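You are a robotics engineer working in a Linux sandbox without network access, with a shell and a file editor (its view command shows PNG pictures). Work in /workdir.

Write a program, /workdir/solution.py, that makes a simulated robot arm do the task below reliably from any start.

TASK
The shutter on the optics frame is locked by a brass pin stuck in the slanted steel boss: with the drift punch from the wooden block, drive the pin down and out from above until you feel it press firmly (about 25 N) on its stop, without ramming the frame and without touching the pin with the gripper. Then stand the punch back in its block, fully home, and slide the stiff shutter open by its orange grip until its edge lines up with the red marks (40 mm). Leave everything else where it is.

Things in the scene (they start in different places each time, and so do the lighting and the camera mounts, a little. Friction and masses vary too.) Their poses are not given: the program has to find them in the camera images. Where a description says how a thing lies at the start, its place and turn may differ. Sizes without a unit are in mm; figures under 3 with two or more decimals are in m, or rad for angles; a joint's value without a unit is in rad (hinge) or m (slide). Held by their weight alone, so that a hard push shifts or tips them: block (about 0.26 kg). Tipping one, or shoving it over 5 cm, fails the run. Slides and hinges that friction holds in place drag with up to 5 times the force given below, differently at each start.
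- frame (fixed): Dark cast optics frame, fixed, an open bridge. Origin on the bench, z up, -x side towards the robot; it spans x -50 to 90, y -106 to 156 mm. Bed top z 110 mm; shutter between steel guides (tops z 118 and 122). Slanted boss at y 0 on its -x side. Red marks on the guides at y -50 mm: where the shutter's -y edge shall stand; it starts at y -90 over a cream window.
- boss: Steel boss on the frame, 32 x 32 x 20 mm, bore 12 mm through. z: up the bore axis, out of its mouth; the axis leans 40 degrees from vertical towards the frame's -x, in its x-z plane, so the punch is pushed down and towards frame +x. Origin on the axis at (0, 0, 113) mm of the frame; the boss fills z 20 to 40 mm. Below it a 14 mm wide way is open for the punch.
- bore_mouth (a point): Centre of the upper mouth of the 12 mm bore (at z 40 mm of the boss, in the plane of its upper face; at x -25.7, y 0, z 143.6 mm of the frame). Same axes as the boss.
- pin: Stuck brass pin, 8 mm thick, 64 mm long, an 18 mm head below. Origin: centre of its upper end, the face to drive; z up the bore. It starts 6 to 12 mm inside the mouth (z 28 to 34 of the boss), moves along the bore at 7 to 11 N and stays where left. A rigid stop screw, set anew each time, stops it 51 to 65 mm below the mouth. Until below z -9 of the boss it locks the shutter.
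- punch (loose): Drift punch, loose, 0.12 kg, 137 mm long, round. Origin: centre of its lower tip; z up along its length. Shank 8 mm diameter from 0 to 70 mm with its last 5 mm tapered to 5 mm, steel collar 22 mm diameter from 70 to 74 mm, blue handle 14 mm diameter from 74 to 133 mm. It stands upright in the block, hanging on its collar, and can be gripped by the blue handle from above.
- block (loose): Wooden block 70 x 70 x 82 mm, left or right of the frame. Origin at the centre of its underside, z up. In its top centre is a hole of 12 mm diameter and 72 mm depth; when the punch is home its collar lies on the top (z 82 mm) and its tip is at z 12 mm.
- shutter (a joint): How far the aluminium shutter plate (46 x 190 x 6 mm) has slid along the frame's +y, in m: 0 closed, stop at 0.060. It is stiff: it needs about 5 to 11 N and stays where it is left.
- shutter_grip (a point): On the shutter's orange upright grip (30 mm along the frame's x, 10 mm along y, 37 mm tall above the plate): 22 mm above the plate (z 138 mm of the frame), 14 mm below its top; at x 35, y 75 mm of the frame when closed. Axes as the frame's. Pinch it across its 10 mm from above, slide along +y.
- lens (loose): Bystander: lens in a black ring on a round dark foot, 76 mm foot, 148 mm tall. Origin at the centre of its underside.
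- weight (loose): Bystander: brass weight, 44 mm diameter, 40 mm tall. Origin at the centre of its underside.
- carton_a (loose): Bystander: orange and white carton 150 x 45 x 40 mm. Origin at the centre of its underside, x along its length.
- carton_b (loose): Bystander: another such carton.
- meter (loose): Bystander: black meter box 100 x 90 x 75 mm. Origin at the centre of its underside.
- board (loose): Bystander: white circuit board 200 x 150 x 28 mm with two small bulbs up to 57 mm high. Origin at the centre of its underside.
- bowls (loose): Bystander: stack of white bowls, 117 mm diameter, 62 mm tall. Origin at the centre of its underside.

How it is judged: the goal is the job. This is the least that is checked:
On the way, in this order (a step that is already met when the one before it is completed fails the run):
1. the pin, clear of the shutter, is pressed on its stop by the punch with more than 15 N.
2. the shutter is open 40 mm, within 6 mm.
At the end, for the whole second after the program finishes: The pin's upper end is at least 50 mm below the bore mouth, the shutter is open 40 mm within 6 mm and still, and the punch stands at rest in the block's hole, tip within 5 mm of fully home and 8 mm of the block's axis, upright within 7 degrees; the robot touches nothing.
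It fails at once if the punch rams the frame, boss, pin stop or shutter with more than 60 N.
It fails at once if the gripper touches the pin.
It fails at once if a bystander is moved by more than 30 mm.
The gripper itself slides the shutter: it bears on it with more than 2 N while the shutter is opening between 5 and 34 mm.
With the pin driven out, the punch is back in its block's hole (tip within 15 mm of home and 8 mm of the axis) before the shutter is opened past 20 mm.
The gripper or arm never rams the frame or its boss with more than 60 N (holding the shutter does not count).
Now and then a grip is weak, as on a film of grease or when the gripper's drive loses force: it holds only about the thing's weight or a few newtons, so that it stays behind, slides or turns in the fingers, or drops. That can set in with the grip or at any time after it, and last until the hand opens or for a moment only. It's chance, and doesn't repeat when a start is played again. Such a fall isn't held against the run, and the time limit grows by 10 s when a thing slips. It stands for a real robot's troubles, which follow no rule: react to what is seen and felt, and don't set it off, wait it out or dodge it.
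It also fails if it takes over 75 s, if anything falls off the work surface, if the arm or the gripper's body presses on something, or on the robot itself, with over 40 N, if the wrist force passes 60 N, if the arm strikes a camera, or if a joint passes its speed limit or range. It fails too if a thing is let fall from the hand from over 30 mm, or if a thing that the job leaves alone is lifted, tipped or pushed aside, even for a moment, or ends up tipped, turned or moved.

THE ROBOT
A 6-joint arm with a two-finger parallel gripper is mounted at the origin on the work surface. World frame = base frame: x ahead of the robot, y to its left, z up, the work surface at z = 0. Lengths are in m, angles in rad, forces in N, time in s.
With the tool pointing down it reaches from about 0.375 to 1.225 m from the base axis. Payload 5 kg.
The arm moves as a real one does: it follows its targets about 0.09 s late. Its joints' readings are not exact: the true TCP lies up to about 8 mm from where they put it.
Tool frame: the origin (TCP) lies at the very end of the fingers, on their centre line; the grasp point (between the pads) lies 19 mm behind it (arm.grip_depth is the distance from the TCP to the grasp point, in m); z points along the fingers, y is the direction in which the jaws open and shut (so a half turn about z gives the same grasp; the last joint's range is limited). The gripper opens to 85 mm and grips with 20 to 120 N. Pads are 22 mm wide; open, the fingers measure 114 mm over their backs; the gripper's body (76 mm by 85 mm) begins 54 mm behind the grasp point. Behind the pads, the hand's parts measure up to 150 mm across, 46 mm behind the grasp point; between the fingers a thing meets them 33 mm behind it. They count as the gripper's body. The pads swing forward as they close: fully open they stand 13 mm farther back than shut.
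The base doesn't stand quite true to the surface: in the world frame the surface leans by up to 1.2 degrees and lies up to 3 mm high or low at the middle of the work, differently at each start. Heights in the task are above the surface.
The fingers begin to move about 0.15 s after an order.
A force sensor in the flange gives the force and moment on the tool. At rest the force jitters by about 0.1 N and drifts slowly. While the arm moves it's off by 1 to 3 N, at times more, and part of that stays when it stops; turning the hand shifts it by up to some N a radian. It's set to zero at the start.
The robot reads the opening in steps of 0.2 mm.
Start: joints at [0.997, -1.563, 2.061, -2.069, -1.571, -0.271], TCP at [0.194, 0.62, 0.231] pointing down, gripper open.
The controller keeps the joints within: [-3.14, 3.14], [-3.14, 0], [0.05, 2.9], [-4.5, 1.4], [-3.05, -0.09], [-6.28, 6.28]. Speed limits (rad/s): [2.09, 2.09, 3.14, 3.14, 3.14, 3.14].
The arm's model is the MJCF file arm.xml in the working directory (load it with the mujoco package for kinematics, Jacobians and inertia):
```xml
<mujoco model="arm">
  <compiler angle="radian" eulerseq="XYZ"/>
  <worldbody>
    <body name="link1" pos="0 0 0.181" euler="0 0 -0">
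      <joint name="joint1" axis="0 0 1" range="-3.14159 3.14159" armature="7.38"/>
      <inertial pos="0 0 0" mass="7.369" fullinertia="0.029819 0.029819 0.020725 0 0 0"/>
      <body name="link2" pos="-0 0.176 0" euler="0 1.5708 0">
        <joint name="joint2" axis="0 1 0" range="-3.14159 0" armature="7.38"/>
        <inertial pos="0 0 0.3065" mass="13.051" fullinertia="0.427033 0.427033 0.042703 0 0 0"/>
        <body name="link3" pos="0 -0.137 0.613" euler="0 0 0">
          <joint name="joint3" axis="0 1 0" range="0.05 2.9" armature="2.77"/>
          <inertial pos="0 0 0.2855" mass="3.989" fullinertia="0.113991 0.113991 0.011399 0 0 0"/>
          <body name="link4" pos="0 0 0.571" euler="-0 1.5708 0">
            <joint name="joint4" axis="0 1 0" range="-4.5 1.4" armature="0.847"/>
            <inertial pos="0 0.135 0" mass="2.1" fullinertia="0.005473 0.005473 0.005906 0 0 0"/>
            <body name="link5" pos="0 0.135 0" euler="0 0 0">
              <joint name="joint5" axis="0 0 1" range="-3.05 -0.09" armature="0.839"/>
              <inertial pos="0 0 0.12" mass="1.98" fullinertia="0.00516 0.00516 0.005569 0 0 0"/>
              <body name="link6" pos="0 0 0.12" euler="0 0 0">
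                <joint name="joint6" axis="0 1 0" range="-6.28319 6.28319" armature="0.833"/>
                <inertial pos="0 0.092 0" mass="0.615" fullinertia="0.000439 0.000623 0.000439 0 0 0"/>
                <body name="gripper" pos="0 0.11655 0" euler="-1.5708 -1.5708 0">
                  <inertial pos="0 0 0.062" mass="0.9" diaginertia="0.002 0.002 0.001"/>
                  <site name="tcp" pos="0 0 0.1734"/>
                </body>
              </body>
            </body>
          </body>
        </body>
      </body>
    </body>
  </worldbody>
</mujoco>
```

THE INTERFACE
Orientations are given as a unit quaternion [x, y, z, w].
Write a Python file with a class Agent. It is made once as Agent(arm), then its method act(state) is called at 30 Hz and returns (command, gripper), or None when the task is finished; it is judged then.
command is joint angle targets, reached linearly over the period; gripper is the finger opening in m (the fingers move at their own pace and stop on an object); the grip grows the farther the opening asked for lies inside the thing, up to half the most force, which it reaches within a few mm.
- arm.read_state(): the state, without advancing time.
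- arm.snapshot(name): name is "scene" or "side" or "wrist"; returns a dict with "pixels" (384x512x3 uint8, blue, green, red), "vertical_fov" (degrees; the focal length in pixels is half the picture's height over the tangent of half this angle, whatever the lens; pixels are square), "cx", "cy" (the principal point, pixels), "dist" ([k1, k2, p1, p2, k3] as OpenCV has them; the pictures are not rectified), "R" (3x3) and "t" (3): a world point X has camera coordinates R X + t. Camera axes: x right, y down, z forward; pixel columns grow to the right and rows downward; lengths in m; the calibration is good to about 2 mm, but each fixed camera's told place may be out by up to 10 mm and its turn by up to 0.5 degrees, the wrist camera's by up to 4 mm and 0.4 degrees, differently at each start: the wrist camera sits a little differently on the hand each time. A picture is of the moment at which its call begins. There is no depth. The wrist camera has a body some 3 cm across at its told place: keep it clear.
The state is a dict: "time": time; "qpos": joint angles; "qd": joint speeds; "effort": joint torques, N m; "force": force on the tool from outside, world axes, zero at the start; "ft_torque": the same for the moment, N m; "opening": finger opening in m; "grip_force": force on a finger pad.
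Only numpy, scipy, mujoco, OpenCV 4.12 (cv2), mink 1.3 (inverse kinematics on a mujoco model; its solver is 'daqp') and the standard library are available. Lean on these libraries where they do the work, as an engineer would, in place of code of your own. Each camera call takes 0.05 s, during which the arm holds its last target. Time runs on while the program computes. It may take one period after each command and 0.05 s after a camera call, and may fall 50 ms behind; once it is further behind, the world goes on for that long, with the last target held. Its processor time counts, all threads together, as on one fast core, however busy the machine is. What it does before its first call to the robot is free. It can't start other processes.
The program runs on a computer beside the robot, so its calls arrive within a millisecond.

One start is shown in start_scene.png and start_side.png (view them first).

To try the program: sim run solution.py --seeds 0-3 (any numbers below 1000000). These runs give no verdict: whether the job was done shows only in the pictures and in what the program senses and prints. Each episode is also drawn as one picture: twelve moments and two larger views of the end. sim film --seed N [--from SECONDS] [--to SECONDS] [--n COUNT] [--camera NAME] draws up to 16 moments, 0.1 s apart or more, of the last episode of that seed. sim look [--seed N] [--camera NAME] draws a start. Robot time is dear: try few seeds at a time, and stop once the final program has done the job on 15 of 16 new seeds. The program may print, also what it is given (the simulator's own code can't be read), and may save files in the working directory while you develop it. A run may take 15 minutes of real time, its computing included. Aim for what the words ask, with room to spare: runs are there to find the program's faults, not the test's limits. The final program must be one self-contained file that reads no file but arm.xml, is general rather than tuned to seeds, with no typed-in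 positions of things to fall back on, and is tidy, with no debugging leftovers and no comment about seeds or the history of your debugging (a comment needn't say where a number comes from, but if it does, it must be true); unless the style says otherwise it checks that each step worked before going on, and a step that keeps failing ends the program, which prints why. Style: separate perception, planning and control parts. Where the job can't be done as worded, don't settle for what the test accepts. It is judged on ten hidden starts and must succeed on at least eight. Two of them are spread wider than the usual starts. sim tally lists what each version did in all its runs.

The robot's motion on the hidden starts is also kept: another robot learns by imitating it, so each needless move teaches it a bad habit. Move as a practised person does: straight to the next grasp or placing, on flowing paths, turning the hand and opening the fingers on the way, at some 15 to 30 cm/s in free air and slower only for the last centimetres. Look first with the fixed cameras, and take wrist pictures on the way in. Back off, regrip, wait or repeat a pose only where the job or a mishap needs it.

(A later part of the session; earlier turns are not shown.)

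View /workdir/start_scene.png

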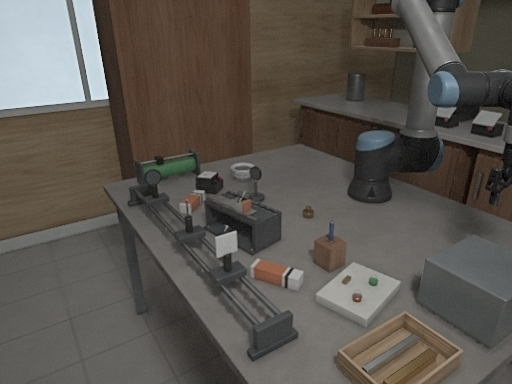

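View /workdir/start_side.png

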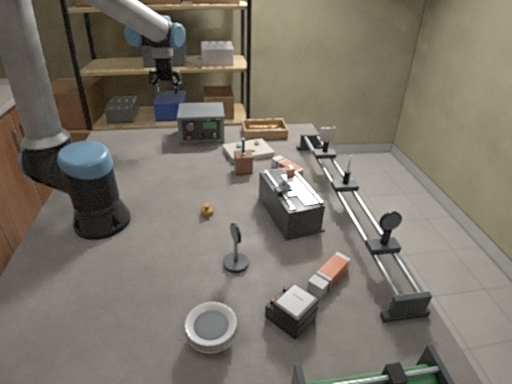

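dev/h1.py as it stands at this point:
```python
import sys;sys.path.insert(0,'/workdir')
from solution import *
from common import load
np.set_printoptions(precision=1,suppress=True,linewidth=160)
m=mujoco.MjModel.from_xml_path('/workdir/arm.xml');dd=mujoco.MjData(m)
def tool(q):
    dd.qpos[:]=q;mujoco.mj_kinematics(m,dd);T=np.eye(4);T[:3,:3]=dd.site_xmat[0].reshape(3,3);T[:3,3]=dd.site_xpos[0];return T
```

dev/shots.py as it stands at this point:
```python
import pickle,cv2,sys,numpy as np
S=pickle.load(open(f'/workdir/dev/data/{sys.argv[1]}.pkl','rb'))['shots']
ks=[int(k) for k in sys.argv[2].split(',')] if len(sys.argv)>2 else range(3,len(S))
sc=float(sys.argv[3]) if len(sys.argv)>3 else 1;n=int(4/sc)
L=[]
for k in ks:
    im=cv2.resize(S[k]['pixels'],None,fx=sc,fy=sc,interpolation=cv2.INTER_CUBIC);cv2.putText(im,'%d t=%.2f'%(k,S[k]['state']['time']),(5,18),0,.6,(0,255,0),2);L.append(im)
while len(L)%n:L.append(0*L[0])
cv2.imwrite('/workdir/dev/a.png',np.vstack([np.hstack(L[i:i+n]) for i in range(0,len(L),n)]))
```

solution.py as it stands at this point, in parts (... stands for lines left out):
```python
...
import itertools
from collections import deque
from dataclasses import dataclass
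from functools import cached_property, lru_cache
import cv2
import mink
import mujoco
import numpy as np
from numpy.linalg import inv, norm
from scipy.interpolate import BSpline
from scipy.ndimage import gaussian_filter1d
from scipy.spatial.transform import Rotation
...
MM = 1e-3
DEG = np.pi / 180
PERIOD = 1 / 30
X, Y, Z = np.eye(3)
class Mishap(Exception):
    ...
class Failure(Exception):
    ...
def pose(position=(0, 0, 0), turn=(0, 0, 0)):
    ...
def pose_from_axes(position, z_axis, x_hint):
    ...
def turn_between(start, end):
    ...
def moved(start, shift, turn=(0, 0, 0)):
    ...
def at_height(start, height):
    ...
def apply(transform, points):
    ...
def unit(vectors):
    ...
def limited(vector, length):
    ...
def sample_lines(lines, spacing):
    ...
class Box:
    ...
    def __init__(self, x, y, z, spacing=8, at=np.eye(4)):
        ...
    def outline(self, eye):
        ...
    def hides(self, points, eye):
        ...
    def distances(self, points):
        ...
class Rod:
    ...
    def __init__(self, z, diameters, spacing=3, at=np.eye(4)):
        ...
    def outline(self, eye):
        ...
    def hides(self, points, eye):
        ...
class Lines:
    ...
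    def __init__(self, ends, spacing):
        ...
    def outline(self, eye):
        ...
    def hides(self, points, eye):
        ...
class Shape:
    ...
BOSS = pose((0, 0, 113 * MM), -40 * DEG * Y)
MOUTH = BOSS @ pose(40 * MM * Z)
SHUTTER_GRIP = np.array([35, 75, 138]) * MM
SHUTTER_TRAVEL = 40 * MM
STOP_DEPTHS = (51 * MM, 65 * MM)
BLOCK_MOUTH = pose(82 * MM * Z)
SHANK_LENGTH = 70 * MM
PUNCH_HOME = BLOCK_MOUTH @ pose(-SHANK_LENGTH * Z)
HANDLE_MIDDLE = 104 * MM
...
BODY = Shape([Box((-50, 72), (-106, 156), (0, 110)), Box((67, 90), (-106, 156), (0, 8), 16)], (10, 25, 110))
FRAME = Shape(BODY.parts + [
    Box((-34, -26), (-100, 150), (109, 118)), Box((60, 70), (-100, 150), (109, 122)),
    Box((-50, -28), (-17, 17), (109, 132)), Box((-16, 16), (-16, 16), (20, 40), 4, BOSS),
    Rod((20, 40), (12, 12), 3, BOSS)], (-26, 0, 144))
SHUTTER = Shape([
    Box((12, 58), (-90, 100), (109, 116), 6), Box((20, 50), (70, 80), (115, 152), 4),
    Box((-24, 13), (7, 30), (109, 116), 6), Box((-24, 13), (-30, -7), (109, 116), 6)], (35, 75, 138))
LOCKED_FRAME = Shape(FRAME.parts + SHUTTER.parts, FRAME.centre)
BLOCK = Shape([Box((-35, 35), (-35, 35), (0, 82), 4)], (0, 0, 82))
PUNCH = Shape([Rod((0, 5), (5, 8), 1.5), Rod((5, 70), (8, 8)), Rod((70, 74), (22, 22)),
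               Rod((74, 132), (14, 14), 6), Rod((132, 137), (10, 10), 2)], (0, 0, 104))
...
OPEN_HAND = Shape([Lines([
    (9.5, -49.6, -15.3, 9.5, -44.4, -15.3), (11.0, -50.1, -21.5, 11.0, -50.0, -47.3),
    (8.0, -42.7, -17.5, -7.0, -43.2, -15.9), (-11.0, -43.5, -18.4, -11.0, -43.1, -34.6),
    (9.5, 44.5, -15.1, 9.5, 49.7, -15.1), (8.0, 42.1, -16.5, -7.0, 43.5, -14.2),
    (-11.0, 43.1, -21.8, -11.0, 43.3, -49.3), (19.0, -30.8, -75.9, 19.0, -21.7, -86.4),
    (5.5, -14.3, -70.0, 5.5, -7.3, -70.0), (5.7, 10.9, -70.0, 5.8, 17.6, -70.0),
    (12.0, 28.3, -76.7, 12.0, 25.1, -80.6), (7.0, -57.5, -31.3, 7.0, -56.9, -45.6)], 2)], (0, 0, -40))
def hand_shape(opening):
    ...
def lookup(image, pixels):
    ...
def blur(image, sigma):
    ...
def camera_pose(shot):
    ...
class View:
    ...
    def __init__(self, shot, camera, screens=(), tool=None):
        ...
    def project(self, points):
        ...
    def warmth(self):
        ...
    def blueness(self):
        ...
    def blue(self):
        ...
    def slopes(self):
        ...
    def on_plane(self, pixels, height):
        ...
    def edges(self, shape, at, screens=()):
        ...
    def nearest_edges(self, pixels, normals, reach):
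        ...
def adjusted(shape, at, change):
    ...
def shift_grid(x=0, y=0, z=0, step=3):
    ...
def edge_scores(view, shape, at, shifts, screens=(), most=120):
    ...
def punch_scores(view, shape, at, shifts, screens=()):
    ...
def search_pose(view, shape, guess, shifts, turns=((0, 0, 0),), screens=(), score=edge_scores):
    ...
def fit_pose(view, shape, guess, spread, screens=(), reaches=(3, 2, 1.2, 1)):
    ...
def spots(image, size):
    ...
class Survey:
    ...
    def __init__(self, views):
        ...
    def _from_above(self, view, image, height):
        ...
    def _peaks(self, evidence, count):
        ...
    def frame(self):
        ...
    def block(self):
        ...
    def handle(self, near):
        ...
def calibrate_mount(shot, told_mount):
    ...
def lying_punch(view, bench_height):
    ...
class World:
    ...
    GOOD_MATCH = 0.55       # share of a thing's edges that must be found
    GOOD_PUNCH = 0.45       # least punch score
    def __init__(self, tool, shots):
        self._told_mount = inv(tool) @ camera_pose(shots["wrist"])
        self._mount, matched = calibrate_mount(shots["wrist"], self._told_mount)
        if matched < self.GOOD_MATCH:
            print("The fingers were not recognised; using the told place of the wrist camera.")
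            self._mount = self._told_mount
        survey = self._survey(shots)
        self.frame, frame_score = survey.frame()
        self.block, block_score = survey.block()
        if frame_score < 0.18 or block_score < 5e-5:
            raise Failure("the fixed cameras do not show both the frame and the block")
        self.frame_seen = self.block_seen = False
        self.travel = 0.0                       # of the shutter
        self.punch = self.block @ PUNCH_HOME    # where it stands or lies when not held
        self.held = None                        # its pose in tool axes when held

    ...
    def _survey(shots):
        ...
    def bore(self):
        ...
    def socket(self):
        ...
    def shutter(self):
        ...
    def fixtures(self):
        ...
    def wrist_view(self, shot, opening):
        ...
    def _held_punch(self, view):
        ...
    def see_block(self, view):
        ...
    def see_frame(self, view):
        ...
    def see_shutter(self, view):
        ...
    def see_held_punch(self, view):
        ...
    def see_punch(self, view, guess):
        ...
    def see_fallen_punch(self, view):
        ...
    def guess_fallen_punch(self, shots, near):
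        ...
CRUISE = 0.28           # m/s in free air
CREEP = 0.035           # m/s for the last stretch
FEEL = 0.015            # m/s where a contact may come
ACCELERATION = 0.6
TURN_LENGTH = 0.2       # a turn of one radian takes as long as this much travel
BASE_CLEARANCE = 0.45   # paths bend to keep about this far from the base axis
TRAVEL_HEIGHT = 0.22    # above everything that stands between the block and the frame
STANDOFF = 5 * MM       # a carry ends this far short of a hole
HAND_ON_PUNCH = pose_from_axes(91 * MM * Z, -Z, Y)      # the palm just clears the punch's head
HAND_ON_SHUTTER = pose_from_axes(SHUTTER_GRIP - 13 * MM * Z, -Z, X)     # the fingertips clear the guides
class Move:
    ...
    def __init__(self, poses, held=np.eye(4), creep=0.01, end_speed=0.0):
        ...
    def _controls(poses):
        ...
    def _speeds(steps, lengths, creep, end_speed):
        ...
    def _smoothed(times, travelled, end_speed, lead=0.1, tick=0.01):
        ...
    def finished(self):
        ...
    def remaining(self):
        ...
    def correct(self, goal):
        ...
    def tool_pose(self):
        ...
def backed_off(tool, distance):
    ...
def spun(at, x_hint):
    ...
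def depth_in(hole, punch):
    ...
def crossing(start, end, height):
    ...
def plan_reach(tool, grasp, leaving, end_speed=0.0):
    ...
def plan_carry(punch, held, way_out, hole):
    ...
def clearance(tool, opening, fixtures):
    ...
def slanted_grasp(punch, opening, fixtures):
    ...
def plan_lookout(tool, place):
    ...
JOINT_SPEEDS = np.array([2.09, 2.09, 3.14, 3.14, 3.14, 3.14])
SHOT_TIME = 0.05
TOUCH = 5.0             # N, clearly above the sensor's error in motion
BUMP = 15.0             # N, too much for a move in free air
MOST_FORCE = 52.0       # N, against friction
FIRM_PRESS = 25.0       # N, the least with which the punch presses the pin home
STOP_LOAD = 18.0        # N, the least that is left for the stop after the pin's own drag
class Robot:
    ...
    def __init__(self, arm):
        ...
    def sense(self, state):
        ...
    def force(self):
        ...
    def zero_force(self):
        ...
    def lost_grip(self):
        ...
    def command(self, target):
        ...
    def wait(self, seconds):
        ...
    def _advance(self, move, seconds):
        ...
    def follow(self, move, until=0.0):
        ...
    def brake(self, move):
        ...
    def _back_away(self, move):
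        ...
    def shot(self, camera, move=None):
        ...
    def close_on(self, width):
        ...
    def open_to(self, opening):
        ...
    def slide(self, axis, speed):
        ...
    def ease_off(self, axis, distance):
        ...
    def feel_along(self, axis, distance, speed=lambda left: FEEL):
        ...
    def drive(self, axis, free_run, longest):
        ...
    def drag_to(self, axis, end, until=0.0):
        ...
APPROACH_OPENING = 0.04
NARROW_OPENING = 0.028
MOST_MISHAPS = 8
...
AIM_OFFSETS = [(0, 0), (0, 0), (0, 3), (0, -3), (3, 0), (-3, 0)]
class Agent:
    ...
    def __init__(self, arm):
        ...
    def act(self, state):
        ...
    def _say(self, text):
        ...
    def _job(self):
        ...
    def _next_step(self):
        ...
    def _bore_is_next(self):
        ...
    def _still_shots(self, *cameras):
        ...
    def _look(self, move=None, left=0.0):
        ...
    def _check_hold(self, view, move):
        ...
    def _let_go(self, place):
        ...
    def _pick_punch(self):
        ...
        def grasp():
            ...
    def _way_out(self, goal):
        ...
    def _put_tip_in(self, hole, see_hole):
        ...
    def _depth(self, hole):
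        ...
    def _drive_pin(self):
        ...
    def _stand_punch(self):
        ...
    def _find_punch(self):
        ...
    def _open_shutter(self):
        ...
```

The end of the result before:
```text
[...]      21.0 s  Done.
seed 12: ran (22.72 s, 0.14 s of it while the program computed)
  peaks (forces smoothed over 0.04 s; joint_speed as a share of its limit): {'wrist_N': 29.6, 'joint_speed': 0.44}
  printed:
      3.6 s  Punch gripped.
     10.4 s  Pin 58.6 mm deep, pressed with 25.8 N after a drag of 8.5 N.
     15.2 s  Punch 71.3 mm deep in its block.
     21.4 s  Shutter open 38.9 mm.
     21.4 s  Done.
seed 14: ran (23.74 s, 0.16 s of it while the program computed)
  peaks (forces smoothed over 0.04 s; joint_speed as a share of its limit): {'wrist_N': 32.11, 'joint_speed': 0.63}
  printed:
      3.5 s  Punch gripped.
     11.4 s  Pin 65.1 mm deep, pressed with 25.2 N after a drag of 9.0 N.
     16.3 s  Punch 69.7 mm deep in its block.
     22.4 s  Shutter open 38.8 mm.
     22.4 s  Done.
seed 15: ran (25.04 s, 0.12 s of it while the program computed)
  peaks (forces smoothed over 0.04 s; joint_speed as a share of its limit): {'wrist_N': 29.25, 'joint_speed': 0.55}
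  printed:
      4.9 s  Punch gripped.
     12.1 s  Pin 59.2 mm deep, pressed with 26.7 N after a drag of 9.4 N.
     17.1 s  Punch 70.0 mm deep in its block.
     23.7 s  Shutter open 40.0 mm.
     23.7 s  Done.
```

```bash
cd /workdir/dev; cat > rp.py <<'E'
from h1 import *
import pickle,copy
def run(tag):return pickle.load(open(f'/workdir/dev/data/{tag}.pkl','rb'))
def world(st):
    w=World.__new__(World);w.__dict__.update(copy.deepcopy(st));return w
def view(D,c):
    w=world(c['pre']);s=D['shots'][c['shot']];return w,w.wrist_view(s,s['state']['opening'])
def draw(v,items,centre,r=60,sc=4):
    u0=np.round(v.project(centre)).astype(int)-r;im=cv2.getRectSubPix(v.pixels.astype('u1'),(2*r,2*r),tuple(map(float,u0+r-.5)))
    im=cv2.resize(im,None,fx=sc,fy=sc,interpolation=cv2.INTER_CUBIC)
    for sh,at,scr,col in items:
        for p in v.edges(sh,at,scr)[1]:cv2.circle(im,tuple(np.round((p-u0+.5)*sc-.5).astype(int)),1,col,-1)
    return im
def grid(L,n,f):
    L=list(L)
    while len(L)%n:L.append(0*L[0])
    cv2.imwrite('/workdir/dev/'+f,np.vstack([np.hstack(L[i:i+n]) for i in range(0,len(L),n)]))
C=['c%d'%i for i in(1,4,6,9,10,12,14,15)]
E
cat > t4.py <<'E'
from rp import *
O=[]
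for tag in C:
    D=run(tag);cs=[c for c in D['calls'] if c['name']=='see_block'][:5];ref=cs[2]['post']['block']
    print(tag,'mount',(cs[0]['pre']['_mount']-cs[0]['pre']['_told_mount'])[:3,3]/MM)
    for i,c in enumerate(cs):
        b=c['post']['block'];print('   ',((b-ref)@BLOCK_MOUTH)[:3,3]/MM,b[:3,2]/DEG,c['result'])
        if i in(1,2,4) and tag in('c1','c6','c12','c15'):
            w,v=view(D,c);O.append(draw(v,[(BLOCK,b,(),(0,255,0))],(b@BLOCK_MOUTH)[:3,3],70,3))
    L=D['log'];f=[l for l in L if .007<l['opening']<.0105 and l['grip_force']>5]
    if f:print('   shutter',np.linalg.norm(np.median([l['force'] for l in f[8:-8]],0)-L[[id(x) for x in L].index(id(f[0]))-8]['force']).round(1))
    g=[l['grip_force'] for l in L if l['cmd'] is not None and l['cmd'][1]==0 and .006<l['opening']<.0145];print('   grip pct',np.percentile(g,[2,5,50]))
grid(O,3,'a.png')
E
python t4.py
```

View /workdir/dev/a.png

```text
c1 mount [ 1.6  3.  -0.6]
    [ 0.5 -1.3  0.1] [ 0.1 -0.2 57.3] True
    [-0.2 -0.3 -0.7] [ 0.3 -0.3 57.3] True
    [0. 0. 0.] [ 0.7 -0.3 57.3] True
    [ 0.8 -0.3 -3.3] [ 0.6 -0.3 57.3] True
    [ 1.5 -0.5 -8.1] [-0.8 -0.2 57.3] True
   grip pct [58.4 58.4 58.5]
c4 mount [-0.6  0.2 -4.1]
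    [-0.1 -1.5 -1.6] [ 0.5 -0.1 57.3] True
    [ 0.3 -0.5 -0.6] [ 0.5  0.1 57.3] True
    [0. 0. 0.] [ 0.4  0.2 57.3] True
    [ 0.7 -0.8 -0.4] [ 0.4  0.2 57.3] True
    [ 0.3 -0.3  0.2] [ 0.4  0.4 57.3] True
   shutter 13.5
   grip pct [58.3 58.3 58.4]
c6 mount [-0.  -0.9  1.6]
    [0.5 1.3 1.3] [-0.5 -0.3 57.3] True
    [-0.1  0.1  0.6] [-0.4 -0.3 57.3] True
    [0. 0. 0.] [-0.2 -0.3 57.3] True
    [ 0.6 -1.1  1.5] [ 0.  -0.6 57.3] True
    [ 0.9 -0.6 -0.1] [ 0.2 -0.1 57.3] True
   shutter 12.9
   grip pct [58.3 58.4 58.6]
c9 mount [ 0.4 -1.1 -0.3]
    [ 0.5 -5.5 -3.3] [-0.  -0.  57.3] True
    [ 0.3 -1.2  0. ] [-0.1  0.3 57.3] True
    [0. 0. 0.] [ 0.1  0.5 57.3] True
    [-1.1 -1.   1.2] [ 0.   0.7 57.3] True
    [ 0.1 -0.1  0.9] [-0.1  0.8 57.3] True
   shutter 13.5
   grip pct [58.3 58.4 58.4]
c10 mount [ 2.4  2.7 -3.2]
    [ 1.1 -1.4 -2.6] [ 0.2 -0.5 57.3] True
    [ 0.2  0.  -0.9] [ 0.1 -0.5 57.3] True
    [0. 0. 0.] [ 0.1 -0.5 57.3] True
    [ 0.4 -0.5 -0.9] [ 0.1 -0.5 57.3] True
    [ 0.3 -0.4 -0.8] [ 0.2 -0.4 57.3] True
   shutter 13.0
   grip pct [58.4 58.4 58.4]
c12 mount [-1.3  0.6  1.1]
    [ 0.2 -0.9 -0.9] [-0.4  0.3 57.3] True
    [-0.3  0.2  0.9] [-0.5  0.1 57.3] True
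    [0. 0. 0.] [-1.2  0.1 57.3] True
    [ 0.2  0.4 -1.3] [-1.9  0.5 57.3] True
    [-0.1  0.1 -1. ] [-1.9  0.5 57.3] True
   shutter 12.5
   grip pct [29.4 29.4 58.4]
c14 mount [ 2.1 -0.6 -0.8]
    [-0.7 -0.  -1.7] [ 0.5 -0.4 57.3] True
    [-0.1 -0.1 -0.7] [ 0.9 -0.4 57.3] True
    [0. 0. 0.] [ 1.3 -0.6 57.3] True
    [-0.4 -0.3  0.1] [ 1.4 -0.6 57.3] True
    [-0.2 -0.1 -0.5] [ 1.7 -0.9 57.3] True
   shutter 13.3
   grip pct [58.3 58.4 58.5]
c15 mount [-0.6  3.8  0.7]
    [ 0.3 -3.5  0.4] [ 0.2 -0.1 57.3] True
    [-0.5 -5.7 -0.9] [ 0.3 -0.1 57.3] True
    [0. 0. 0.] [-0.2 -0.2 57.3] True
    [0. 0. 0.] [-0.2 -0.2 57.3] False
    [-0.4 -0.9 -0.2] [-0.6  0.3 57.3] True
   shutter 12.9
   grip pct [58.3 58.4 58.4]
```

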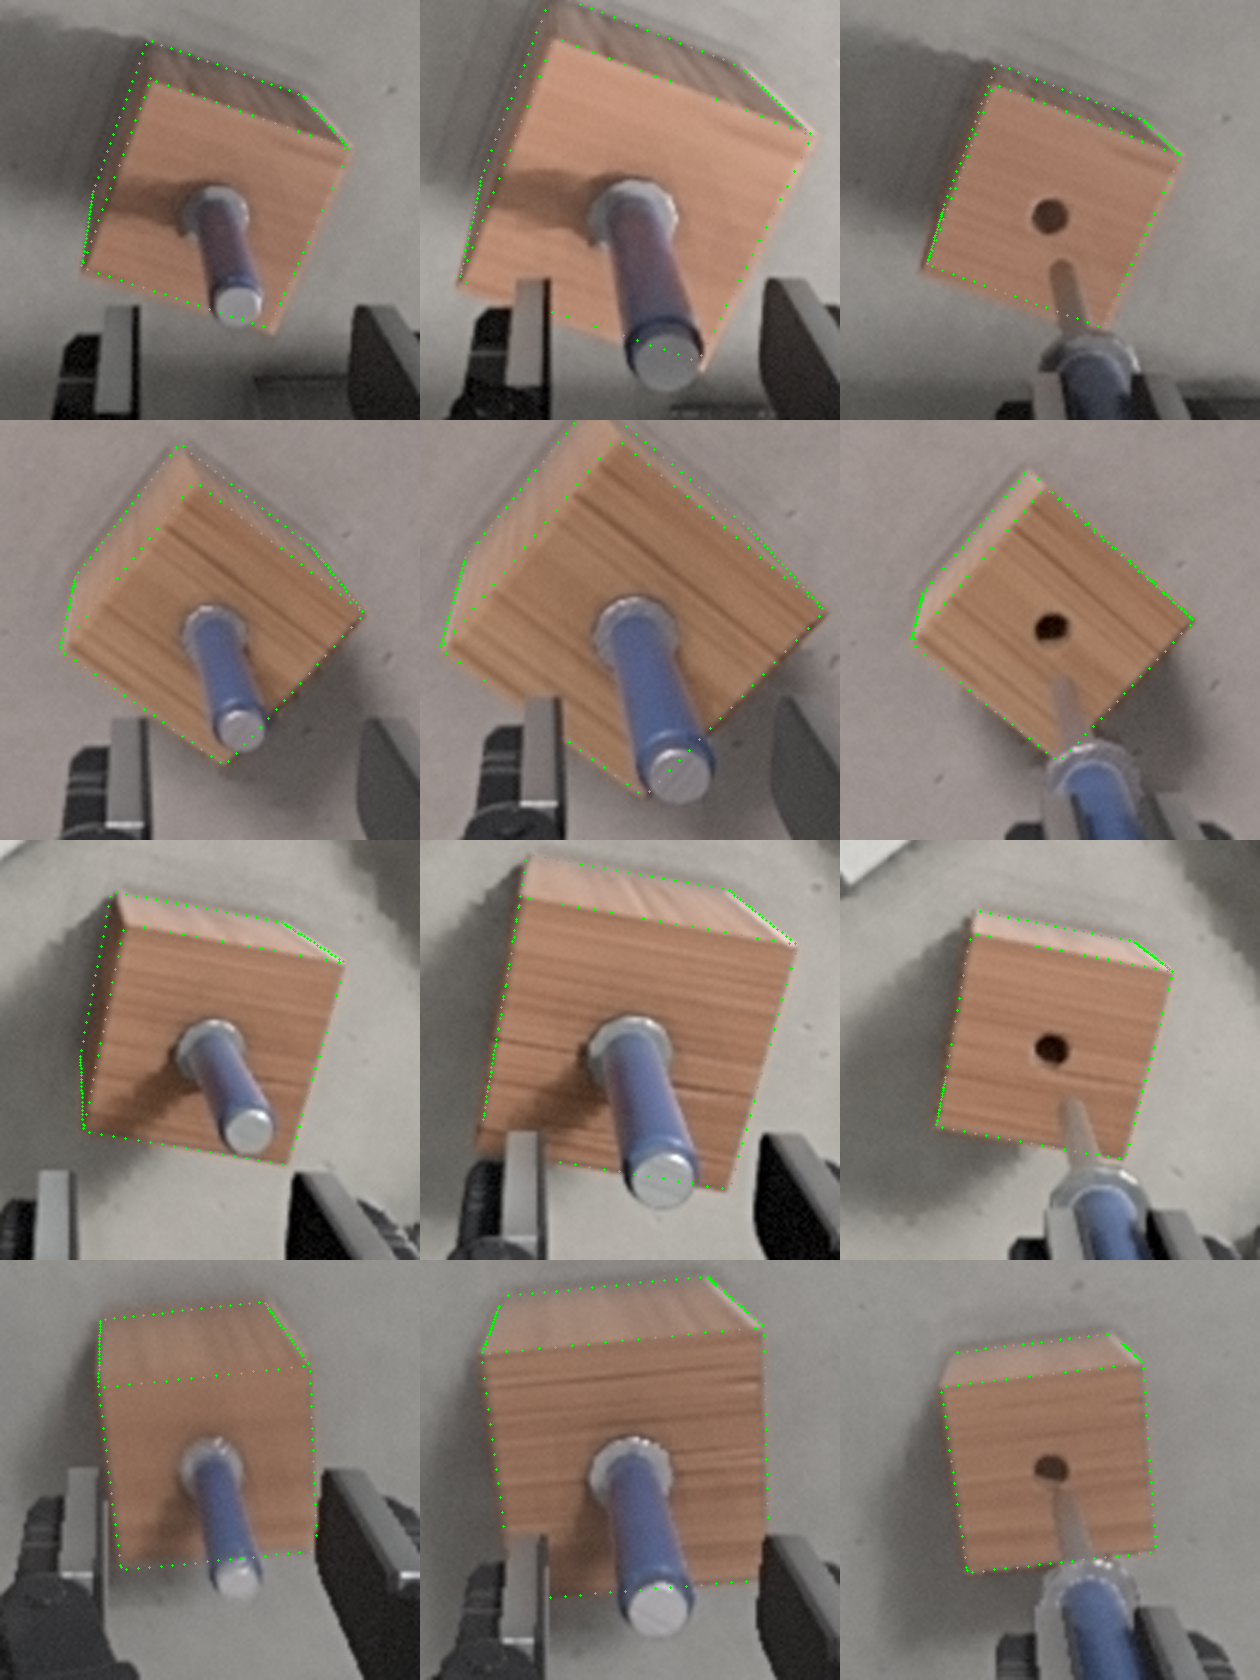

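```bash
cd /workdir/dev; cat > t5.py <<'E'
from rp import *
O=[]
for tag in('c15','c9'):
    D=run(tag);cs=[c for c in D['calls'] if c['name']=='see_block'][:5];ref=cs[2]['post']['block']
    for i,c in enumerate(cs):
        b=c['post']['block'];w,v=view(D,c);st=D['shots'][c['shot']]['state']
        vel=(tool(st['qpos']+st['qd']*.001)-tool(st['qpos']))[:3,3]/.001
        print(tag,i,st['time'],'vel',vel*1000,'told-fk',(v.tool-tool(st['qpos']))[:3,3]/MM,((b-ref)@BLOCK_MOUTH)[:3,3]/MM,st['qd']*100)
        if i<4:O.append(draw(v,[(BLOCK,b,(),(0,255,0)),(BLOCK,ref,(),(0,0,255))],(b@BLOCK_MOUTH)[:3,3],70,3))
grid(O,4,'a.png')
for tag in C[1:]:
    D=run(tag);cs=[c for c in D['calls'] if c['name']=='see_frame'];ref=cs[1]['post']['frame']
    print(tag,[ (((c['post']['frame']-ref)@MOUTH)[:3,3]/MM).round(1).tolist() for c in cs])
D=run('c12');print([(round(l['time'],2),round(l['grip_force']),round(l['opening']*1000,1)) for l in D['log'] if 5<l['grip_force']<50][::6])
E
python t5.py
```

View /workdir/dev/a.png

```text
c15 0 3.375 vel [   3.3 -295.6  -55.9] told-fk [ 0. -0.  0.] [ 0.3 -3.5  0.4] [-59.1  20.2  -0.3 -20.5   0.2 -60.4]
c15 1 3.6583 vel [  12.6 -266.2 -165.4] told-fk [-0.  0. -0.] [-0.5 -5.7 -0.9] [-43.2  43.4   6.2 -50.3   0.1 -44.3]
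c15 2 3.9417 vel [   5.4  -73.2 -189. ] told-fk [ 0. -0.  0.] [0. 0. 0.] [ -9.8  37.7  13.9 -50.5  -0.7 -10.2]
c15 3 14.2917 vel [ -16.8 -269.5  -83.8] told-fk [ 0. -0.  0.] [0. 0. 0.] [-35.9  51.1 -24.3  19.7 -19.5 -39.2]
c15 4 14.6083 vel [  -3.6  -74.3 -181.5] told-fk [0. 0. 0.] [-0.4 -0.9 -0.2] [ -7.3  32.   12.2 -32.5  -7.1  -7.6]
c9 0 4.0333 vel [ -12.9 -292.6  -57.1] told-fk [-0. -0. -0.] [ 0.5 -5.5 -3.3] [-41.2  29.6 -11.8 -18.6   0.1 -53.7]
c9 1 4.3167 vel [  20.4 -196.1 -156.2] told-fk [-0. -0.  0.] [ 0.3 -1.2  0. ] [-19.4  39.9  -2.9 -38.5   0.1 -28.6]
c9 2 4.5667 vel [  31.1   13.5 -175.3] told-fk [ 0. -0. -0.] [0. 0. 0.] [  6.1  25.7  14.1 -41.5  -0.6   4.6]
c9 3 13.55 vel [ -28.2 -216.1  -75.3] told-fk [-0. -0. -0.] [-1.1 -1.   1.2] [  5.1  47.8 -35.2  22.1 -63.7  -0.3]
c9 4 13.9 vel [  -7.   -42.5 -176.9] told-fk [ 0. -0.  0.] [ 0.1 -0.1  0.9] [  0.3  24.1  13.  -32.1 -11.7  -0.1]
c4 [[0.4, -0.4, -0.1], [0.0, 0.0, 0.0], [1.9, -0.3, 0.5], [1.8, -0.6, -0.0]]
c6 [[0.2, -0.4, 1.1], [0.0, 0.0, 0.0], [3.3, 1.0, 2.2], [3.9, 1.6, 2.9]]
c9 [[-0.9, 0.9, 2.0], [0.0, 0.0, 0.0], [2.9, 1.1, 2.2], [2.7, 0.5, 1.6]]
c10 [[0.4, 0.1, 0.1], [0.0, 0.0, 0.0], [2.7, 0.8, 2.8], [3.0, 0.5, 2.3]]
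c12 [[1.0, -0.7, -1.3], [0.0, 0.0, 0.0], [2.1, 0.7, 1.2], [2.0, 0.4, 0.8]]
c14 [[0.7, -0.1, 0.7], [0.0, 0.0, 0.0], [4.5, 1.5, 2.8], [4.4, 1.2, 2.3]]
c15 [[0.4, 4.6, 2.0], [0.0, 0.0, 0.0], [1.7, 1.0, 2.4], [1.5, -0.1, 1.0]]
[(3.86, 39, 12.8), (4.06, 29, 13.0), (4.26, 29, 13.0), (4.51, 29, 13.0), (4.71, 29, 13.0), (4.91, 29, 13.0), (5.11, 29, 13.0), (5.31, 29, 13.0), (5.56, 29, 13.0), (5.76, 29, 13.0), (6.01, 29, 13.0), (6.21, 29, 13.0), (6.41, 29, 13.0), (6.61, 29, 13.0), (6.81, 29, 13.0), (7.01, 29, 13.0), (7.21, 29, 13.0), (7.41, 29, 13.0)]
```

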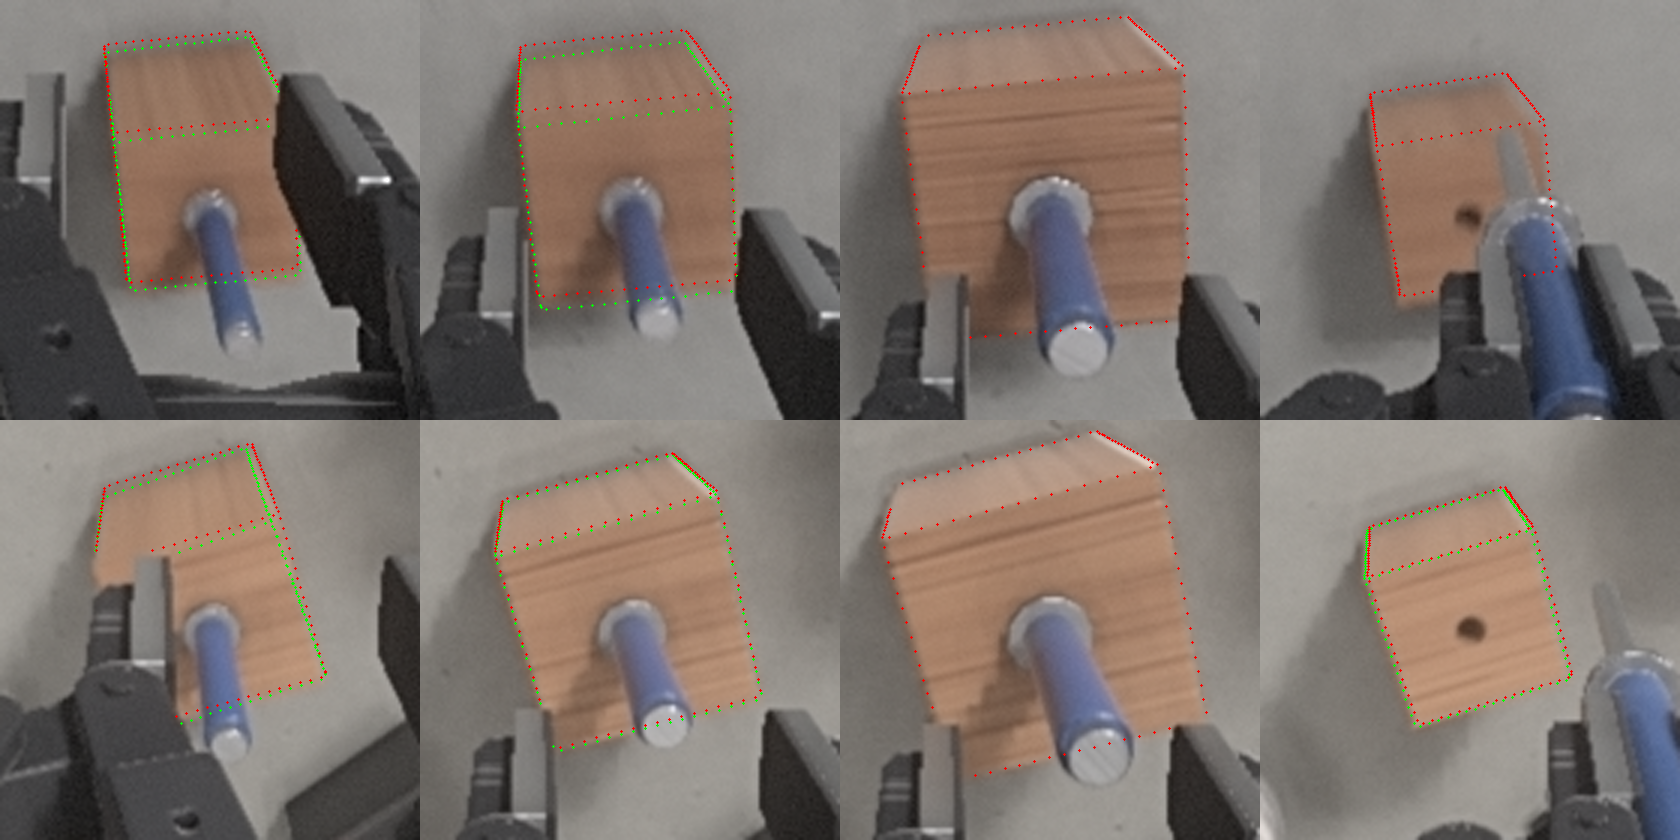

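```bash
cd /workdir/dev; cat > t6.py <<'E'
from rp import *
O=[];O2=[]
for tag in C:
    D=run(tag);cs=[c for c in D['calls'] if c['name']=='see_held_punch'];
    for c,OO in((cs[0],O),(cs[3],O2)):
        w,v=view(D,c);e=v.tool@w.held
        im=draw(v,[(PUNCH,e,w.fixtures,(0,255,0))],apply(e,[0,0,.095]),70,4)[:,160:400];OO.append(im)
        if OO is O:
            u0=np.round(v.project(apply(e,[0,0,.095]))).astype(int)-70
            b=v.blueness;sub=cv2.resize(blur(b,.8)[u0[1]:u0[1]+140,u0[0]:u0[0]+140],None,fx=4,fy=4)[:,160:400]
            O.append(cv2.applyColorMap(np.clip((sub+.05)/.25*255,0,255).astype('u1'),cv2.COLORMAP_JET))
grid(O[0::2]+O[1::2]+O2,8,'a.png')
E
python t6.py
```

View /workdir/dev/a.png

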